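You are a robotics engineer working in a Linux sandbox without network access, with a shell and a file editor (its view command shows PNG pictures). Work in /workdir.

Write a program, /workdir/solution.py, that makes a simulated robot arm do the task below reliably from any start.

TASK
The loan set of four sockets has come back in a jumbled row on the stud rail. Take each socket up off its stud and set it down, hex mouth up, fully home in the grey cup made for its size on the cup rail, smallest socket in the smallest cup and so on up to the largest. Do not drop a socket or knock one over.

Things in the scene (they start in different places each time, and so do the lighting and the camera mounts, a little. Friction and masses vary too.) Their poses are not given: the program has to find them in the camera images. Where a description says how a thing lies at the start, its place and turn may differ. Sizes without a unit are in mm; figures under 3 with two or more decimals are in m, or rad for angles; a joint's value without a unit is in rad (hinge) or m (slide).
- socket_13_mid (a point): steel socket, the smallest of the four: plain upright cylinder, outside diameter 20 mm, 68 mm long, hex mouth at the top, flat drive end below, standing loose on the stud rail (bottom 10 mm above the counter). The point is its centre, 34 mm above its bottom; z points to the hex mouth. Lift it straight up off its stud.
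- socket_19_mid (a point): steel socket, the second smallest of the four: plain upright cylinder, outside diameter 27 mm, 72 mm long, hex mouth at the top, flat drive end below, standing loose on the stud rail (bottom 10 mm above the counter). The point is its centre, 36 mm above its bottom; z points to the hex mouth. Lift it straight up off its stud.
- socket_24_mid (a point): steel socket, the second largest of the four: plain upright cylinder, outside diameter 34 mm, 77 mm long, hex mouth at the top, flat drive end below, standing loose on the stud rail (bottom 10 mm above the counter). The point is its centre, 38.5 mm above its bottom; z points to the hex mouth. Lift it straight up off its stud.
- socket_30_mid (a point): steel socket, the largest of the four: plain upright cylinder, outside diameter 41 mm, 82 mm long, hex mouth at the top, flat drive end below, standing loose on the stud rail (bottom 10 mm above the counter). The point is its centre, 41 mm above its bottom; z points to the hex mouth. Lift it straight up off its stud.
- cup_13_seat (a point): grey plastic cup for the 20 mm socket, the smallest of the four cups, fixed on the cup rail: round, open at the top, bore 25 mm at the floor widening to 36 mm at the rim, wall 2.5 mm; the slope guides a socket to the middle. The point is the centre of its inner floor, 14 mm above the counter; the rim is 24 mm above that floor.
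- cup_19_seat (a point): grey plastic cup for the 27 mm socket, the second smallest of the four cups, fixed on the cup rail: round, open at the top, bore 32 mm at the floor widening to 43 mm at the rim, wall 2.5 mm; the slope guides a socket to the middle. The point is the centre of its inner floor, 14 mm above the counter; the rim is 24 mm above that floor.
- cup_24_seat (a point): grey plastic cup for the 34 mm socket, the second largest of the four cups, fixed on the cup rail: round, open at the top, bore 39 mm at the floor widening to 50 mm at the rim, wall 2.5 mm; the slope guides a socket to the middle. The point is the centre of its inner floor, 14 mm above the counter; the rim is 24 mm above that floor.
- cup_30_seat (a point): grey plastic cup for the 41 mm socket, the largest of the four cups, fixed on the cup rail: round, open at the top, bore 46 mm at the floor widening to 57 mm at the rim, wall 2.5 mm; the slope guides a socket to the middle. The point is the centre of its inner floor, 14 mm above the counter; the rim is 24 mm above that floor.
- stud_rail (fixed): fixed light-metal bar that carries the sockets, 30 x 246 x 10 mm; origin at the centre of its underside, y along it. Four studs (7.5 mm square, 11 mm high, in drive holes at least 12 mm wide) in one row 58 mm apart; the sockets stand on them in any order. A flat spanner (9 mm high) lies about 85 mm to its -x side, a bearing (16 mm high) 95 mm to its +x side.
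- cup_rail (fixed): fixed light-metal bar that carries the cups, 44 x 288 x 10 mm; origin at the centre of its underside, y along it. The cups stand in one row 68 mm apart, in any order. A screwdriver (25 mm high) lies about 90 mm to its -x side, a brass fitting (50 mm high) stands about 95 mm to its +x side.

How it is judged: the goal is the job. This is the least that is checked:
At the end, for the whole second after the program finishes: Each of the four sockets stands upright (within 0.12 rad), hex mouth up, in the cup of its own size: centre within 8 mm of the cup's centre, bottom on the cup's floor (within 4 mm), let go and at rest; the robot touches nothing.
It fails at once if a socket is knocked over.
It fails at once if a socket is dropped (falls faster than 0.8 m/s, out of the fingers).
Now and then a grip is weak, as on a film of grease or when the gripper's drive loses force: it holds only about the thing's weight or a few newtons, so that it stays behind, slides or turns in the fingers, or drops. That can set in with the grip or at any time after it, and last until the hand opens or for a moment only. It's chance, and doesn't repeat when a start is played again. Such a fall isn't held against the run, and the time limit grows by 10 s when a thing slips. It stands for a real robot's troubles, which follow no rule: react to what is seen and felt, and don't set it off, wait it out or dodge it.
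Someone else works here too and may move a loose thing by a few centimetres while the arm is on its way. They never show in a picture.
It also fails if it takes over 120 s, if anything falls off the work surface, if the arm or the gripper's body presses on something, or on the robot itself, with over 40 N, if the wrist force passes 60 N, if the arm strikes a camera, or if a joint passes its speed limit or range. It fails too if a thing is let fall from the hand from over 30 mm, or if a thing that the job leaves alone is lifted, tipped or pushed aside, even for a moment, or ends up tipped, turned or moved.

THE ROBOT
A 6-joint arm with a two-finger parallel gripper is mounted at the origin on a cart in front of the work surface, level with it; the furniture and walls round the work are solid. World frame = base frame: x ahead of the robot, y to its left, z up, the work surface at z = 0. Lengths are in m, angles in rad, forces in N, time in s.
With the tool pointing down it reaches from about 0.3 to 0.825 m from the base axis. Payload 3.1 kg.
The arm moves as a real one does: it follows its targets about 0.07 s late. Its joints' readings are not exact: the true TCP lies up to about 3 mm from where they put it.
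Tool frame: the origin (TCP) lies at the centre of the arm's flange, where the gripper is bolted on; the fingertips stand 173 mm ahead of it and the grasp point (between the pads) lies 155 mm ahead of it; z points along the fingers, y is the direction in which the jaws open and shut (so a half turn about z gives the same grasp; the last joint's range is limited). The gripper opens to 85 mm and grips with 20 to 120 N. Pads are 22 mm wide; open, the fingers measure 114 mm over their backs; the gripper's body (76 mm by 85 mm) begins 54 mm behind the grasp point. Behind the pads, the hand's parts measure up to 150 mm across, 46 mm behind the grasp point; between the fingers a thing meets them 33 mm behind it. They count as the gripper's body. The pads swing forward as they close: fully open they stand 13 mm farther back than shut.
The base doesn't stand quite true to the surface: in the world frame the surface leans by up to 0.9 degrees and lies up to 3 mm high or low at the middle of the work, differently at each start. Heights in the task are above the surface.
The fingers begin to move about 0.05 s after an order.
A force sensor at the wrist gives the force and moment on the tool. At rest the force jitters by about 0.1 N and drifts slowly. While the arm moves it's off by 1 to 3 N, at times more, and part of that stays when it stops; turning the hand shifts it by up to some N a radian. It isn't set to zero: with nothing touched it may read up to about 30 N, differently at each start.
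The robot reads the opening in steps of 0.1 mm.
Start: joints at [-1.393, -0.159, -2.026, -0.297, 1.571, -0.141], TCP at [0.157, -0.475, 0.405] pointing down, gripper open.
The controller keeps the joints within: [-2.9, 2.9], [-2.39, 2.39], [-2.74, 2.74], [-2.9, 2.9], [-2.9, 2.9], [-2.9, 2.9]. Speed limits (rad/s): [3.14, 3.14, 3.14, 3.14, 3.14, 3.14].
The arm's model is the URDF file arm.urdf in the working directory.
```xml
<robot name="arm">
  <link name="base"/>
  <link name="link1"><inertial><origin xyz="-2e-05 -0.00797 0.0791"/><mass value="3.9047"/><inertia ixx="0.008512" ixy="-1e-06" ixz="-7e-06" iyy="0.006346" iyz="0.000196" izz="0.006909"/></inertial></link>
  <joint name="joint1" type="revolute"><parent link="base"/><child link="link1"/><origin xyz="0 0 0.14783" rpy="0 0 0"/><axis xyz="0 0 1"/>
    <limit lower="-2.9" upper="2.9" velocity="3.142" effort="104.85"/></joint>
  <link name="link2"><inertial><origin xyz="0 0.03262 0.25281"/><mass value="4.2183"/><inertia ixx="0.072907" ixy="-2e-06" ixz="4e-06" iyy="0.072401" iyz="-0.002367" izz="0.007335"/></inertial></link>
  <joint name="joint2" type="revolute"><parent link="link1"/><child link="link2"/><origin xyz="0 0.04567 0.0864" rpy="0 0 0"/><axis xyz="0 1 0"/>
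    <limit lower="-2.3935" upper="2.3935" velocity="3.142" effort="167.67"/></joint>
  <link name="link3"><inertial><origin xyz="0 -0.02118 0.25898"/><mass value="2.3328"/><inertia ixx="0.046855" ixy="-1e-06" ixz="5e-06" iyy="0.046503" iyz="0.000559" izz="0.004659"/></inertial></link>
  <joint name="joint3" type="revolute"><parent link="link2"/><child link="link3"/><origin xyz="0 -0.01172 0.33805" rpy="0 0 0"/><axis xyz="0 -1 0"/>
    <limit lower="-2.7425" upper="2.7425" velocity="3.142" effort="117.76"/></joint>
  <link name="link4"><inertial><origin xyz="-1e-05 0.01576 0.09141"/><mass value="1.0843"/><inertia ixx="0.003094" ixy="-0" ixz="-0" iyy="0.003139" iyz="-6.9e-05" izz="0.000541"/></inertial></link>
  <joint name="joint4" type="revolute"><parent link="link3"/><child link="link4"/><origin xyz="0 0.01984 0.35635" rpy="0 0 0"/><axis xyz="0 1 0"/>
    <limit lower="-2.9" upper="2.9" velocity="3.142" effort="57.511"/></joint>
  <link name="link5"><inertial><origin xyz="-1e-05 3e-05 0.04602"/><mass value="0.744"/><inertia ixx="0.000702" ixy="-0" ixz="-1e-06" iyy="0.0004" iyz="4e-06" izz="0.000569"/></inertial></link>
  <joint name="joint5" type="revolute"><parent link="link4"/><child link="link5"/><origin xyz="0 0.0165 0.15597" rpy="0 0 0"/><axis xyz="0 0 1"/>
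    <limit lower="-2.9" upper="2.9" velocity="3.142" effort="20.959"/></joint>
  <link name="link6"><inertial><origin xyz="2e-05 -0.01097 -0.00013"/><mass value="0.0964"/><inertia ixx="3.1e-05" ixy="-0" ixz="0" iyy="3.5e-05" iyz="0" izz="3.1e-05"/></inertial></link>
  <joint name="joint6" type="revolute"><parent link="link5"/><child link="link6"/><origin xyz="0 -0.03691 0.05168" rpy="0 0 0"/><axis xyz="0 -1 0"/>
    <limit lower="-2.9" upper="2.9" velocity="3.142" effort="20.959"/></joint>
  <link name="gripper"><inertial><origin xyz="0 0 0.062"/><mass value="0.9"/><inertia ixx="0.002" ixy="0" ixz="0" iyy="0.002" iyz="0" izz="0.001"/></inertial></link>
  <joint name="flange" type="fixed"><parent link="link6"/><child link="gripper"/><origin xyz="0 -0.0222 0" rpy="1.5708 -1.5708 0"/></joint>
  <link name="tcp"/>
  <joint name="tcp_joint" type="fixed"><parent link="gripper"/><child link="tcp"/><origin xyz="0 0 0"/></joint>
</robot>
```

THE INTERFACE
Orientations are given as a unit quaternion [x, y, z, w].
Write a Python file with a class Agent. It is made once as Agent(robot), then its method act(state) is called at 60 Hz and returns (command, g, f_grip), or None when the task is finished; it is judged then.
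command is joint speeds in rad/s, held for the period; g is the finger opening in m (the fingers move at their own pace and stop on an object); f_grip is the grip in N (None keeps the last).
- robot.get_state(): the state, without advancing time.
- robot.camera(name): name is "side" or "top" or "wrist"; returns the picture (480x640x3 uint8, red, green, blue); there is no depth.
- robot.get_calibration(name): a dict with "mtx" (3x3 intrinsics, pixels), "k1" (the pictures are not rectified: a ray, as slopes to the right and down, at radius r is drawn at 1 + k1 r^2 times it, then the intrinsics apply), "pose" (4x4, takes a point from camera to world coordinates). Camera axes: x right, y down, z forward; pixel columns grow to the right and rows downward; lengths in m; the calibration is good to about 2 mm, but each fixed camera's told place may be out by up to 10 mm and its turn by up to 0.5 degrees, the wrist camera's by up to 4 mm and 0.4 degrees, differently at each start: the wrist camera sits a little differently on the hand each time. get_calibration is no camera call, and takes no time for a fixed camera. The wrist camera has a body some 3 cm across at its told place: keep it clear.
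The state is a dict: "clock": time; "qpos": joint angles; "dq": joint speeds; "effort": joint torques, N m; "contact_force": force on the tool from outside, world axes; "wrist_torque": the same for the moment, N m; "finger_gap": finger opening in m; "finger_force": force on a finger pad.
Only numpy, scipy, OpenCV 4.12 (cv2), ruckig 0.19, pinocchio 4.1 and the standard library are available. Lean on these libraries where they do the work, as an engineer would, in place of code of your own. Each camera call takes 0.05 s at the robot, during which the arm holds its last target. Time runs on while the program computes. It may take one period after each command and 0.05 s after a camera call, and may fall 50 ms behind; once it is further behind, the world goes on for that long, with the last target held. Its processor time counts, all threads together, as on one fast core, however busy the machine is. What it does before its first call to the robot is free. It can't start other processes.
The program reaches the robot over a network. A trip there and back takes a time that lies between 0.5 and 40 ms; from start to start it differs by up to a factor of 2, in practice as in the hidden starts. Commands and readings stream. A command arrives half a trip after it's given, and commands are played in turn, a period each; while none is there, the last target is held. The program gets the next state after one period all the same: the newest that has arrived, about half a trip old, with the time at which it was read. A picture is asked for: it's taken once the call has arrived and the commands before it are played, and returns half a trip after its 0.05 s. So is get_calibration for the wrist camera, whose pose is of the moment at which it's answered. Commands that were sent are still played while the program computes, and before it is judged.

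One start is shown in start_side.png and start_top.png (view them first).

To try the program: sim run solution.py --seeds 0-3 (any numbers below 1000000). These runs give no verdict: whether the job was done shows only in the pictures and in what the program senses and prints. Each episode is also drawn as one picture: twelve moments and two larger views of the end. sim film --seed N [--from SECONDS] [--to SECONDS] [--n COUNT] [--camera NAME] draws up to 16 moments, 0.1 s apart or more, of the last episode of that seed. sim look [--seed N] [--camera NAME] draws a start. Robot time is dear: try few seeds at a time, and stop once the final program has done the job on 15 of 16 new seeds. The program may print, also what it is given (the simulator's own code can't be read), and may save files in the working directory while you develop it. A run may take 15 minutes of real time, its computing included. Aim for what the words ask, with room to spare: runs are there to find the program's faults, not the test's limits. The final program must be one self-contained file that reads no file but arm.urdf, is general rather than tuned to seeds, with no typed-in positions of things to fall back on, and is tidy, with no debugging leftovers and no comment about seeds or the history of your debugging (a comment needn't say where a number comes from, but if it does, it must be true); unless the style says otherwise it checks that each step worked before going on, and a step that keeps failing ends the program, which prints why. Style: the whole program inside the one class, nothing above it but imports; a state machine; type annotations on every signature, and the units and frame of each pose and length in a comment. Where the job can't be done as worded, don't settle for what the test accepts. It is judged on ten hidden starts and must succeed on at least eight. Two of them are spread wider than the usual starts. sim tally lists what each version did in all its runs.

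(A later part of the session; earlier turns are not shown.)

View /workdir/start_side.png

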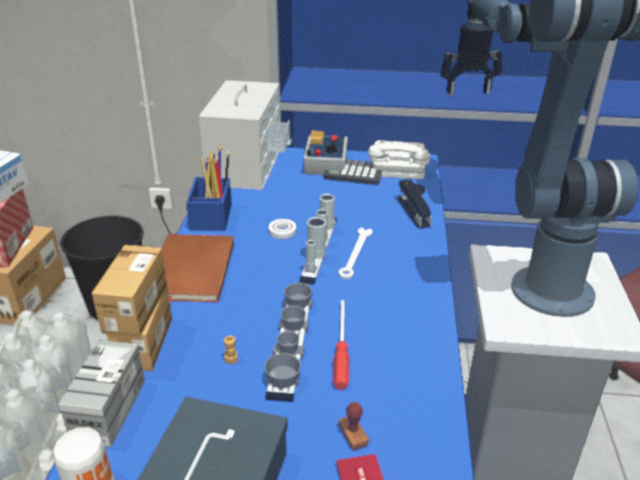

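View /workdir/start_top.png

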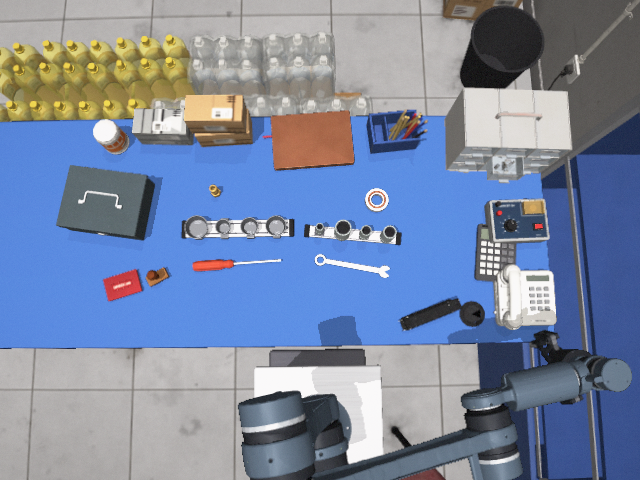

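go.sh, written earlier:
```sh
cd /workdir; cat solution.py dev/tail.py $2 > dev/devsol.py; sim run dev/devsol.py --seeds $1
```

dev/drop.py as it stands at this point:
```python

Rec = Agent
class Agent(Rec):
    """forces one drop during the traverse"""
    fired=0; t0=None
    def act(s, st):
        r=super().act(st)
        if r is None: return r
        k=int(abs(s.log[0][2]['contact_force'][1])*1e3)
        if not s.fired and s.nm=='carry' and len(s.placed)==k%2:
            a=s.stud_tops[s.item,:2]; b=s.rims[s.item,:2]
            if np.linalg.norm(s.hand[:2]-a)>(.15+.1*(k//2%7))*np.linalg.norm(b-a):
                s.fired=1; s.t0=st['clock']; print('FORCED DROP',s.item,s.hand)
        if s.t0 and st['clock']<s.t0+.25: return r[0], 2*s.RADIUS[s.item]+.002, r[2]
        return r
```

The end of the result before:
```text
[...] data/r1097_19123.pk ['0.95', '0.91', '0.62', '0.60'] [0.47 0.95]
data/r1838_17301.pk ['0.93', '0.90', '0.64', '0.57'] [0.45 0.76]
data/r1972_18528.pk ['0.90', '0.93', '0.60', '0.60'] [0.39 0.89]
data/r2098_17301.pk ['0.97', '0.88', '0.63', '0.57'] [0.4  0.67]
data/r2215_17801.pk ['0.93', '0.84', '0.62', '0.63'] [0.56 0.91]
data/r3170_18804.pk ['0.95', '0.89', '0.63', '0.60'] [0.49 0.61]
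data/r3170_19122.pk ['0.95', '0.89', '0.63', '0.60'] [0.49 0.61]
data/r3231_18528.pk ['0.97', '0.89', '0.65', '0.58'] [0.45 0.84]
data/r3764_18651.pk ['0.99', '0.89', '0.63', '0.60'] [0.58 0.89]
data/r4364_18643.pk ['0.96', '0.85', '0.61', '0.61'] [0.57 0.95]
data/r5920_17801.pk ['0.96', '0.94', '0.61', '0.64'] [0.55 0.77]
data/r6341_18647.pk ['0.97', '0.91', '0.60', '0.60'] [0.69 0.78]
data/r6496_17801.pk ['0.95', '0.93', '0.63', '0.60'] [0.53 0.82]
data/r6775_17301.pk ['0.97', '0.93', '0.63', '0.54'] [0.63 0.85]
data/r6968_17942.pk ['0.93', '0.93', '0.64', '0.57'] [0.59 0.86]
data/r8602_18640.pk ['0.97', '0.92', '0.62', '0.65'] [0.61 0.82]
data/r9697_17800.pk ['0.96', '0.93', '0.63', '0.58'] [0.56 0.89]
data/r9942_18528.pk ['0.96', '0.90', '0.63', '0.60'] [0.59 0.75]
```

```bash
cd /workdir; sed -i 's/len(s.placed)==k%2/s.item==k%2/' dev/drop.py
cat > dev/mix.py <<'E'

Rec = Agent
class Agent(Rec):
    done=None; until=0
    def act(s, st):
        r=super().act(st)
        if r is None: return r
        if s.done is None: s.done=set()
        n=len(s.placed); t=st['clock']
        def fire(d): s.done.add(n); s.until=t+d; print('FAULT',n,s.item,s.nm,round(t,1))
        if n not in s.done and n<4:
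            if n==0 and s.nm=='carry' and s.foot(s.hand)[2]>.045: fire(.3)
            if n==1 and s.nm=='carry' and np.linalg.norm(s.hand[:2]-s.rims[s.item,:2])<.06: fire(.075)
            if n==2 and s.nm=='carry':
                fire(0); s.off=np.array([.004,-.004,0]); s.rims[s.item]+=s.off
            if n==3 and s.nm=='insert' and s.foot(s.hand)[2]<.08: fire(.3)
        if n==2 and s.nm=='release' and hasattr(s,'off'): s.rims[s.item]-=s.off; del s.off
        if t<s.until: return r[0], 2*s.RADIUS[s.item]+.001, r[2]
        return r
E
F='printed\|rail \|\] cups\|\] sockets\|drawn'
sh dev/go.sh 40-43 dev/drop.py | grep -v "$F"'\|hover\|grip 0\|down \|placed'; sh dev/go.sh 44-46 dev/mix.py | grep -v "$F"
```

```text
seed 40: ran (106.5 s, 2.54 s of it while the program computed)
  peaks (forces smoothed over 0.04 s; joint_speed as a share of its limit): {'wrist_N': 20.52, 'joint_speed': 0.71}
    tag 9195_19672
    [ 10.4 s] [  0.4  -0.2  -1.    0.6   5.    1.6  -3.6 -11.    0.3  -3.6] 0.18 0.54
    [ 34.0 s] 20 mm socket: no firm grip
    FORCED DROP 0 [0.55 0.11 0.17 1.16 0.  ]
    [ 39.5 s] 20 mm socket: lost on the way across
    [ 47.2 s] grooves [-0.51 -0.63]
    [ 47.2 s] search 0.536 -0.032 stand [573.5  -3.5  65.5] 0.18 lie [ 551.75  -20.75    6.75 1108.3   -40.  ] 0.82 clearing [0.38 0.2  2.06]
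    [ 52.2 s] felt 4.2 [-9.93  1.04 12.77]
    [ 53.4 s] took 0.0170 78.8
    [ 59.5 s] felt -4.8 [-0.65  0.13 11.17]
    [ 66.5 s] grooves [-0.13 -0.93]
    [ 66.5 s] laid [ 380.75  199.75    7.75 2053.3   -35.  ] 0.77
    [ 72.8 s] felt 1.0 [-8.64 -5.51 17.64]
    [ 73.9 s] took 0.0170 78.2
    [ 80.1 s] felt 4.0 [-1.43  0.24  7.8 ]
    [ 91.1 s] HOLD [-0.5  -0.09  2.85  0.  ] 0.69 0.0181 79.3
    [105.0 s] all four sockets stand in their cups
seed 41: stopped at 120.01 s: out of time (120.01 s, 3.23 s of it while the program computed)
  peaks (forces smoothed over 0.04 s; joint_speed as a share of its limit): {'wrist_N': 13.44, 'joint_speed': 0.76}
    tag 1670_19672
    [ 10.2 s] [ -0.4   1.3   2.3   0.2  -3.2  -0.9   1.7 -15.9   0.8   2.4] 0.29 2.75
    FORCED DROP 1 [0.49 0.06 0.17 1.53 0.01]
    [ 37.7 s] 27 mm socket: lost on the way across
    [ 46.2 s] grooves [-0.77 -0.22]
    [ 46.2 s] search 0.562 0.202 stand [577.25 229.75  89.  ] 0.19 lie [ 570.25  196.     12.25 4197.39  110.  ] 0.78 clearing [ 0.38 -0.08 -1.78]
    [ 51.5 s] felt 0.1 [-8.46 -1.87 10.37]
    [ 52.7 s] took 0.0252 51.3
    [ 52.9 s] 27 mm socket: no hold on it where it lies
    [ 61.7 s] grooves [-0.82 -0.23]
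    [ 61.7 s] search 0.562 0.202 stand [577.25 229.5   89.75] 0.20 lie [ 570.    196.     12.25 4199.89  117.5 ] 0.77 clearing [ 0.38 -0.08 -1.78]
    [ 67.0 s] felt 0.1 [-7.87 -1.52  9.55]
    [ 68.1 s] took 0.0245 79.7
    [ 74.0 s] felt 2.3 [-1.76  0.57 11.35]
    [ 80.5 s] grooves [-0.34 -0.16]
    [ 80.5 s] laid [ 378.75  -78.75   17.   4507.39  -30.  ] 0.68
    [ 88.6 s] felt -2.9 [-8.01  2.38  9.44]
    [ 89.7 s] took 0.0246 79.7
    [ 96.2 s] felt -1.9 [-1.79  0.1   8.76]
seed 42: ran (71.73 s, 3.9 s of it while the program computed)
  peaks (forces smoothed over 0.04 s; joint_speed as a share of its limit): {'wrist_N': 7.45, 'joint_speed': 0.75}
    tag 9409_19673
    [ 10.2 s] [ 1.4  0.1  0.8 -1.8 -3.3 -1.  -0.5  4.5  3.1 -0.8] 0.16 0.72
    FORCED DROP 0 [ 0.56 -0.05  0.17  1.63 -0.01]
    [ 16.8 s] 20 mm socket: lost on the way across
    [ 24.8 s] grooves [-0.46 -0.52]
    [ 24.8 s] search 0.680 -0.208 stand [ 696. -197.   64.] 0.19 lie [ 678.75 -199.5     8.25  798.3   -15.  ] 0.73 clearing [ 0.4  -0.    1.57]
    [ 28.4 s] felt 32.3 [-0.15  0.04  6.29]
    [ 29.9 s] took 0.0000 0.0
    [ 30.3 s] 20 mm socket: no hold on it where it lies
    [ 38.1 s] grooves [-0.45 -0.32]
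    [ 38.1 s] search 0.680 -0.208 stand [ 695.5 -194.    59.5] 0.19 lie [ 678.75 -199.25    8.5  3934.89   -5.  ] 0.73 clearing [ 0.4  -0.    1.57]
    [ 41.9 s] felt 32.1 [-1.7   0.26  5.77]
    [ 43.3 s] took 0.0000 0.0
    [ 43.7 s] 20 mm socket: no hold on it where it lies
    [ 51.6 s] grooves [-0.51 -0.38]
    [ 51.6 s] search 0.680 -0.208 stand [ 695.5  -194.     58.75] 0.19 lie [ 678.75 -199.5     8.   3939.89   10.  ] 0.73 clearing [ 0.4  -0.    1.57]
    [ 55.1 s] felt 32.6 [-1.08  0.77  6.92]
    [ 56.6 s] took 0.0000 0.0
    [ 57.0 s] 20 mm socket: no hold on it where it lies
    [ 64.8 s] grooves [-0.44 -0.48]
    [ 64.8 s] search 0.680 -0.208 stand [ 695.5 -194.    59.5] 0.20 lie [ 678.75 -199.5     8.25  793.3   -15.  ] 0.73 clearing [ 0.4  -0.    1.57]
    [ 68.5 s] felt 32.3 [ 0.26 -0.17  5.64]
    [ 70.0 s] took 0.0000 0.0
    [ 70.3 s] giving up in state 'fetch': 20 mm socket: no hold on it where it lies
seed 43: stopped at 120.01 s: out of time (120.01 s, 3.38 s of it while the program computed)
  peaks (forces smoothed over 0.04 s; joint_speed as a share of its limit): {'wrist_N': 29.51, 'joint_speed': 0.75}
    tag 5459_19672
    [ 10.5 s] [ 0.6  2.8  2.2 -2.1 -6.9 -1.3 -0.5 -7.1  1.3  1.5] 0.16 0.46
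    FORCED DROP 1 [0.57 0.09 0.17 1.53 0.  ]
    [ 28.0 s] 27 mm socket: lost on the way across
    [ 36.4 s] grooves [-0.71 -0.22]
    [ 36.4 s] search 0.652 0.164 stand [667.   156.25  82.25] 0.17 lie [ 653.    155.5    12.75 3889.89   60.  ] 0.80 clearing [0.41 0.02 1.62]
    [ 41.7 s] felt 2.5 [-5.41 -0.07  6.86]
    [ 42.9 s] took 0.0245 79.8
    [ 49.3 s] felt -0.8 [-1.9   0.32 10.98]
    [ 54.2 s] grooves [ 0.26 -0.68]
    [ 54.2 s] laid [ 408.5   18.    13.5 1620.8  -30. ] 0.71
    [ 60.7 s] felt -0.8 [-13.52  -1.55  21.9 ]
    [ 61.8 s] took 0.0262 20.1
    [ 62.0 s] 27 mm socket: no hold on it at a slant
    [ 71.7 s] grooves [ 0.13 -0.58]
    [ 71.7 s] search 0.406 0.024 stand [426.25   0.5   92.75] 0.13 lie [ 407.     18.     12.25 1620.8   -72.5 ] 0.66 clearing [0.38 0.2  2.06]
    [ 78.0 s] felt 3.0 [-16.83   2.96  25.77]
    [ 79.0 s] took 0.0245 78.9
    [ 84.9 s] felt -2.9 [-2.11 -0.45 11.54]
    [ 90.2 s] grooves [-0.13 -0.49]
    [ 90.2 s] laid [ 379.5   200.     12.75 2055.8   -42.5 ] 0.80
    [ 96.8 s] felt -1.2 [-11.54  -6.83  22.94]
    [ 97.8 s] took 0.0246 79.8
    [104.0 s] felt 2.9 [-1.84  0.31  7.64]
4 run
seed 44: ran (120.67 s, 2.23 s of it while the program computed)
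  peaks (forces smoothed over 0.04 s; joint_speed as a share of its limit): {'wrist_N': 16.61, 'joint_speed': 0.7}
    tag 5448_19964
    [ 10.6 s] [  2.7  -0.9   0.2   1.6  -4.9  -1.4  -1.4 -12.5   0.4   0.1] 0.17 0.71
    [ 12.4 s] hover 2 [ 0.94 -0.38  0.  ] 0.86
    [ 14.2 s] grip 0.0324 80.2 [ 1.88  0.47 -3.45 20.  ] 0.79
    FAULT 0 2 carry 15.1
    [ 15.5 s] 34 mm socket: lost on the way up
    [ 16.6 s] hover 2 [4.69 5.44 0.  ] 0.13
    [ 16.6 s] 34 mm socket: not where it stood
    [ 22.9 s] recheck [  1.75 -27.75  10.98] 0.13
    [ 30.1 s] grooves [-0.55  0.49]
    [ 30.1 s] search 0.464 -0.060 stand [444.   -96.    82.75] 0.12 lie [ 457.5   -53.75   16.75 6144.89   12.5 ] 0.79 clearing [ 0.61 -0.   -1.57]
    [ 35.9 s] felt -1.9 [-8.5  -1.39 10.42]
    [ 36.9 s] took 0.0318 80.4
    [ 42.9 s] felt -0.3 [-1.79  0.46  8.4 ]
    [ 47.8 s] grooves [-0.63  0.5 ]
    [ 47.8 s] laid [ 608.75   -1.75   16.5  4714.89   17.5 ] 0.78
    [ 55.7 s] felt -3.2 [-8.36  0.99  7.9 ]
    [ 56.9 s] took 0.0320 79.6
    [ 63.4 s] felt -2.3 [-2.17  0.13  8.03]
    [ 68.0 s] hover 2 [0.94 1.88 0.  ] 0.90
    [ 70.0 s] grip 0.0324 80.2 [ 2.    0.47 -1.8  20.  ] 0.87
    [ 75.2 s] down -0.7 [-1.98  0.08  7.91] [ 0.75 -0.14]
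    [ 76.7 s] placed 2 [0.94 0.94 0.  ] 0.83
    [ 78.0 s] hover 0 [0.75 0.19 0.  ] 0.79
    [ 79.8 s] grip 0.0183 78.4 [ 0.62  0.28 -0.9   5.  ] 0.70
    FAULT 1 0 carry 81.7
    [ 82.2 s] HOLD [-0.25 -0.28 30.95 -5.  ] 0.60 0.0153 78.2
    [ 85.5 s] down -2.4 [-3.01  0.57  8.34] [ 0.92 -0.65]
    [ 86.8 s] placed 0 [0.19 1.13 0.  ] 0.83
    [ 88.1 s] hover 1 [0.38 0.56 0.  ] 0.88
    [ 90.0 s] grip 0.0253 79.2 [ 3.    0.47 -3.6  20.  ] 0.75
    FAULT 2 1 carry 90.5
    [ 95.7 s] down -0.8 [-4.01  0.08  8.18] [-0.21  3.04]
    [ 97.2 s] placed 1 [ 3.75 -0.37  0.  ] 0.76
    [ 98.8 s] hover 3 [0.19 1.87 0.  ] 0.76
    [100.6 s] grip 0.0408 10.8 [ 2.88  0.47 -3.75 20.  ] 0.80
    [100.6 s] 41 mm socket: no firm grip
    [101.8 s] hover 3 [0.19 0.37 0.  ] 0.73
    [103.5 s] grip 0.0395 81.6 [ 1.38  0.28 -2.25 10.  ] 0.69
    FAULT 3 3 insert 106.9
    [109.2 s] placed 3 [-1.31  6.    0.  ] 0.82
    [109.2 s] 41 mm socket: not home in its cup
    [109.8 s] hover 3 [0.   0.19 0.  ] 0.82
    [111.5 s] grip 0.0395 81.4 [ 0.12  0.47  1.35 20.  ] 0.79
    [116.1 s] down -0.5 [-2.43 -0.21  8.99] [0.85 0.22]
    [117.6 s] placed 3 [1.12 2.06 0.  ] 0.87
    [119.2 s] placed 0 [ 0.94 -1.13  0.  ] 0.89
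    [119.2 s] placed 1 [ 3.75 -2.81  0.  ] 0.94
    [119.2 s] placed 2 [ 1.5  -1.69  0.  ] 0.93
    [119.2 s] placed 3 [ 1.5  -1.31  0.  ] 0.94
    [119.2 s] all four sockets stand in their cups
seed 45: ran (120.51 s, 2.58 s of it while the program computed)
  peaks (forces smoothed over 0.04 s; joint_speed as a share of its limit): {'wrist_N': 17.08, 'joint_speed': 0.75}
    tag 2980_19964
    [ 10.3 s] [ 0.2 -1.2  0.   1.3 -5.5 -1.  -0.7 -6.9  2.2 -1. ] 0.14 0.49
    [ 12.2 s] hover 2 [ 0.56 -0.38  0.  ] 0.76
    [ 14.1 s] grip 0.0324 79.8 [ 0.12  0.19 -0.45  5.  ] 0.76
    FAULT 0 2 carry 14.9
    [ 15.4 s] 34 mm socket: lost on the way up
    [ 16.5 s] hover 2 [-3.19 15.56  0.  ] 0.19
    [ 16.5 s] 34 mm socket: not where it stood
    [ 22.6 s] recheck [-25.     5.75  -1.16] 0.62
    [ 23.7 s] hover 2 [ 0.19 -0.19  0.  ] 0.49
    [ 25.5 s] grip 0.0416 71.5 [ 6.25 -1.69 -2.55 55.  ] 0.15
    [ 25.5 s] 34 mm socket: no firm grip
    [ 26.6 s] hover 2 [-13.5  -12.94   0.  ] 0.13
    [ 26.6 s] 34 mm socket: not where it stood
    [ 32.7 s] recheck [-25.5   28.25  -1.5 ] 0.15
    [ 39.7 s] grooves [-0.82  0.24]
    [ 39.7 s] search 0.518 -0.156 stand [ 525.5 -158.5   92.5] 0.16 lie [ 514.75 -123.25   16.25 5502.39   10.  ] 0.94 clearing [0.57 0.06 1.68]
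    [ 45.7 s] felt 1.2 [-10.33   5.57  13.77]
    [ 46.8 s] took 0.0318 80.6
    [ 53.4 s] felt -1.2 [-1.49 -0.32  9.26]
    [ 60.1 s] grooves [ 0.68 -0.61]
    [ 60.1 s] laid [ 569.25   59.5    15.25 1668.3    -2.5 ] 0.73
    [ 66.7 s] felt -0.5 [-8.69 -1.35 11.66]
    [ 67.8 s] took 0.0320 79.9
    [ 74.0 s] felt 3.5 [-1.72  0.6   8.47]
    [ 76.8 s] hover 2 [0.94 1.69 0.  ] 0.80
    [ 78.8 s] grip 0.0325 79.9 [ 1.88  0.19 -1.05  0.  ] 0.76
    [ 83.8 s] down -1.7 [-2.05  0.18  8.84] [1.33 0.14]
    [ 85.1 s] placed 2 [1.87 0.75 0.  ] 0.66
    [ 86.5 s] hover 0 [0.38 0.19 0.  ] 0.75
    [ 88.4 s] grip 0.0183 78.3 [ 1.    0.19 -0.9   5.  ] 0.70
    FAULT 1 0 carry 90.8
    [ 91.2 s] HOLD [ 2.5   0.19 25.85  5.  ] 0.66 0.0158 78.2
    [ 93.9 s] HOLD [-1.63 -0.09  2.55 -5.  ] 0.63 0.0158 79.1
    [ 93.9 s] down -0.9 [-1.92 -0.34  7.97] [ 1.21 -0.48]
    [ 95.1 s] placed 0 [ 2.06 -0.19  0.  ] 0.82
    [ 96.9 s] hover 3 [0.56 0.75 0.  ] 0.77
    [ 98.7 s] grip 0.0396 81.5 [0.12 0.09 0.3  5.  ] 0.76
    FAULT 2 3 carry 99.2
    [100.0 s] HOLD [0.12 0.   5.25 0.  ] 0.76 0.0395 80.9
    [103.8 s] down 1.0 [-2.01  4.92  2.58] [0.07 1.44]
    [104.3 s] down 1.5 [-1.24  6.39  0.49] [0.38 0.23]
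    [105.8 s] down -2.8 [-7.9   2.76 12.15] [ 0.54 -0.73]
    [107.1 s] placed 3 [4.12 0.   0.  ] 0.68
    [108.6 s] hover 1 [0.38 0.75 0.  ] 0.88
    [110.5 s] grip 0.0253 79.2 [0.5  0.19 0.45 0.  ] 0.77
    FAULT 3 1 insert 113.8
    [114.7 s] HOLD [  1.25   0.19  34.2  -20.  ] 0.51 0.0225 78.3
    [115.5 s] HOLD [ -0.63   0.     1.05 -10.  ] 0.49 0.0225 78.5
    [115.5 s] down 0.5 [ 4.54 -1.13 -7.17] [-1.01 -2.1 ]
    [116.1 s] HOLD [ 0.25  0.   -0.3  10.  ] 0.45 0.0223 78.5
    [116.1 s] down 3.4 [ 0.07 -1.88 -7.33] [-0.27 -0.34]
    [117.4 s] placed 1 [-0.94 -1.12  0.  ] 0.76
    [119.0 s] placed 0 [ 2.44 -2.06  0.  ] 0.83
    [119.0 s] placed 1 [-0.38 -2.25  0.  ] 0.92
    [119.0 s] placed 2 [ 2.63 -0.75  0.  ] 0.85
    [119.0 s] placed 3 [ 5.06 -1.31  0.  ] 0.94
    [119.0 s] all four sockets stand in their cups
seed 46: ran (117.79 s, 2.16 s of it while the program computed)
  peaks (forces smoothed over 0.04 s; joint_speed as a share of its limit): {'wrist_N': 14.97, 'joint_speed': 0.8}
    tag 0999_19964
    [ 10.1 s] [ -0.8   1.8   0.   -7.2   1.9   0.9  -1.6 -11.3  -2.    0.6] 0.16 0.40
    [ 12.1 s] hover 2 [1.12 0.   0.  ] 0.80
    [ 14.0 s] grip 0.0337 12.9 [ 1.13  0.09 -1.2  15.  ] 0.77
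    [ 14.0 s] 34 mm socket: no firm grip
    [ 15.2 s] hover 2 [ 0.38 -0.56  0.  ] 0.78
    [ 17.1 s] grip 0.0324 80.1 [ 0.88  0.09 -0.75 15.  ] 0.77
    FAULT 0 2 carry 18.0
    [ 18.5 s] 34 mm socket: lost on the way up
    [ 19.5 s] hover 2 [5.25 0.75 0.  ] 0.11
    [ 19.5 s] 34 mm socket: not where it stood
    [ 25.6 s] recheck [ -5.75 -23.25  17.15] 0.15
    [ 33.1 s] grooves [-0.52  0.31]
    [ 33.1 s] search 0.524 0.056 stand [539.    40.75  88.75] 0.10 lie [ 520.5    61.25   15.75 6132.39   10.  ] 0.75 clearing [ 0.38 -0.06 -1.73]
    [ 39.1 s] felt -1.3 [-7.51 -3.23  9.99]
    [ 40.2 s] took 0.0318 80.5
    [ 46.2 s] felt -0.3 [-2.26  0.95 11.67]
    [ 51.3 s] grooves [-0.16  0.43]
    [ 51.3 s] laid [ 377.25  -61.25   16.25 4557.39   10.  ] 0.70
    [ 59.2 s] felt -2.4 [-8.16  2.52 10.64]
    [ 60.3 s] took 0.0320 79.2
    [ 66.7 s] felt 0.1 [-2.99  0.14 10.34]
    [ 71.3 s] hover 2 [ 1.69 -0.75  0.  ] 0.79
    [ 73.5 s] grip 0.0324 79.9 [ 1.88  0.   -1.5  15.  ] 0.82
    [ 79.3 s] down 0.5 [-2.21 -0.65  8.72] [0.9  0.62]
    [ 80.7 s] placed 2 [1.13 1.31 0.  ] 0.80
    [ 82.5 s] hover 3 [0.75 0.37 0.  ] 0.71
    [ 84.3 s] grip 0.0395 81.4 [ 1.63  0.   -1.35 20.  ] 0.78
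    FAULT 1 3 carry 86.4
    [ 86.9 s] HOLD [-0.88  0.09 35.65 15.  ] 0.70 0.0364 80.2
    [ 89.8 s] down -0.0 [-2.4   0.24  8.43] [1.01 0.08]
    [ 91.2 s] placed 3 [1.5  1.31 0.  ] 0.80
    [ 92.8 s] hover 0 [0.19 0.94 0.  ] 0.72
    [ 94.6 s] grip 0.0183 78.4 [0.62 0.   0.3  5.  ] 0.69
    FAULT 2 0 carry 95.1
    [100.6 s] down -0.6 [-6.09  4.03  8.58] [-0.36  3.11]
    [102.0 s] placed 0 [ 3.56 -0.38  0.  ] 0.78
    [103.9 s] hover 1 [0.56 1.87 0.  ] 0.76
    [105.8 s] grip 0.0253 79.1 [ 1.75  0.09 -1.65 15.  ] 0.76
    FAULT 3 1 insert 109.4
    [110.3 s] HOLD [  8.88  -0.19  34.2  145.  ] 0.58 0.0222 78.5
    [112.7 s] HOLD [  2.5    0.    -5.25 -80.  ] 0.62 0.0222 79.0
    [112.7 s] down 2.5 [-1.8  -1.27  5.72] [-0.04  9.87]
    [114.7 s] placed 1 [1.5  2.62 0.  ] 0.78
    [116.3 s] placed 0 [ 3.75 -1.5   0.  ] 0.82
    [116.3 s] placed 1 [0.75 1.88 0.  ] 0.89
    [116.3 s] placed 2 [ 1.5  -0.19  0.  ] 0.88
    [116.3 s] placed 3 [2.25 0.   0.  ] 0.92
    [116.3 s] all four sockets stand in their cups
3 run
```

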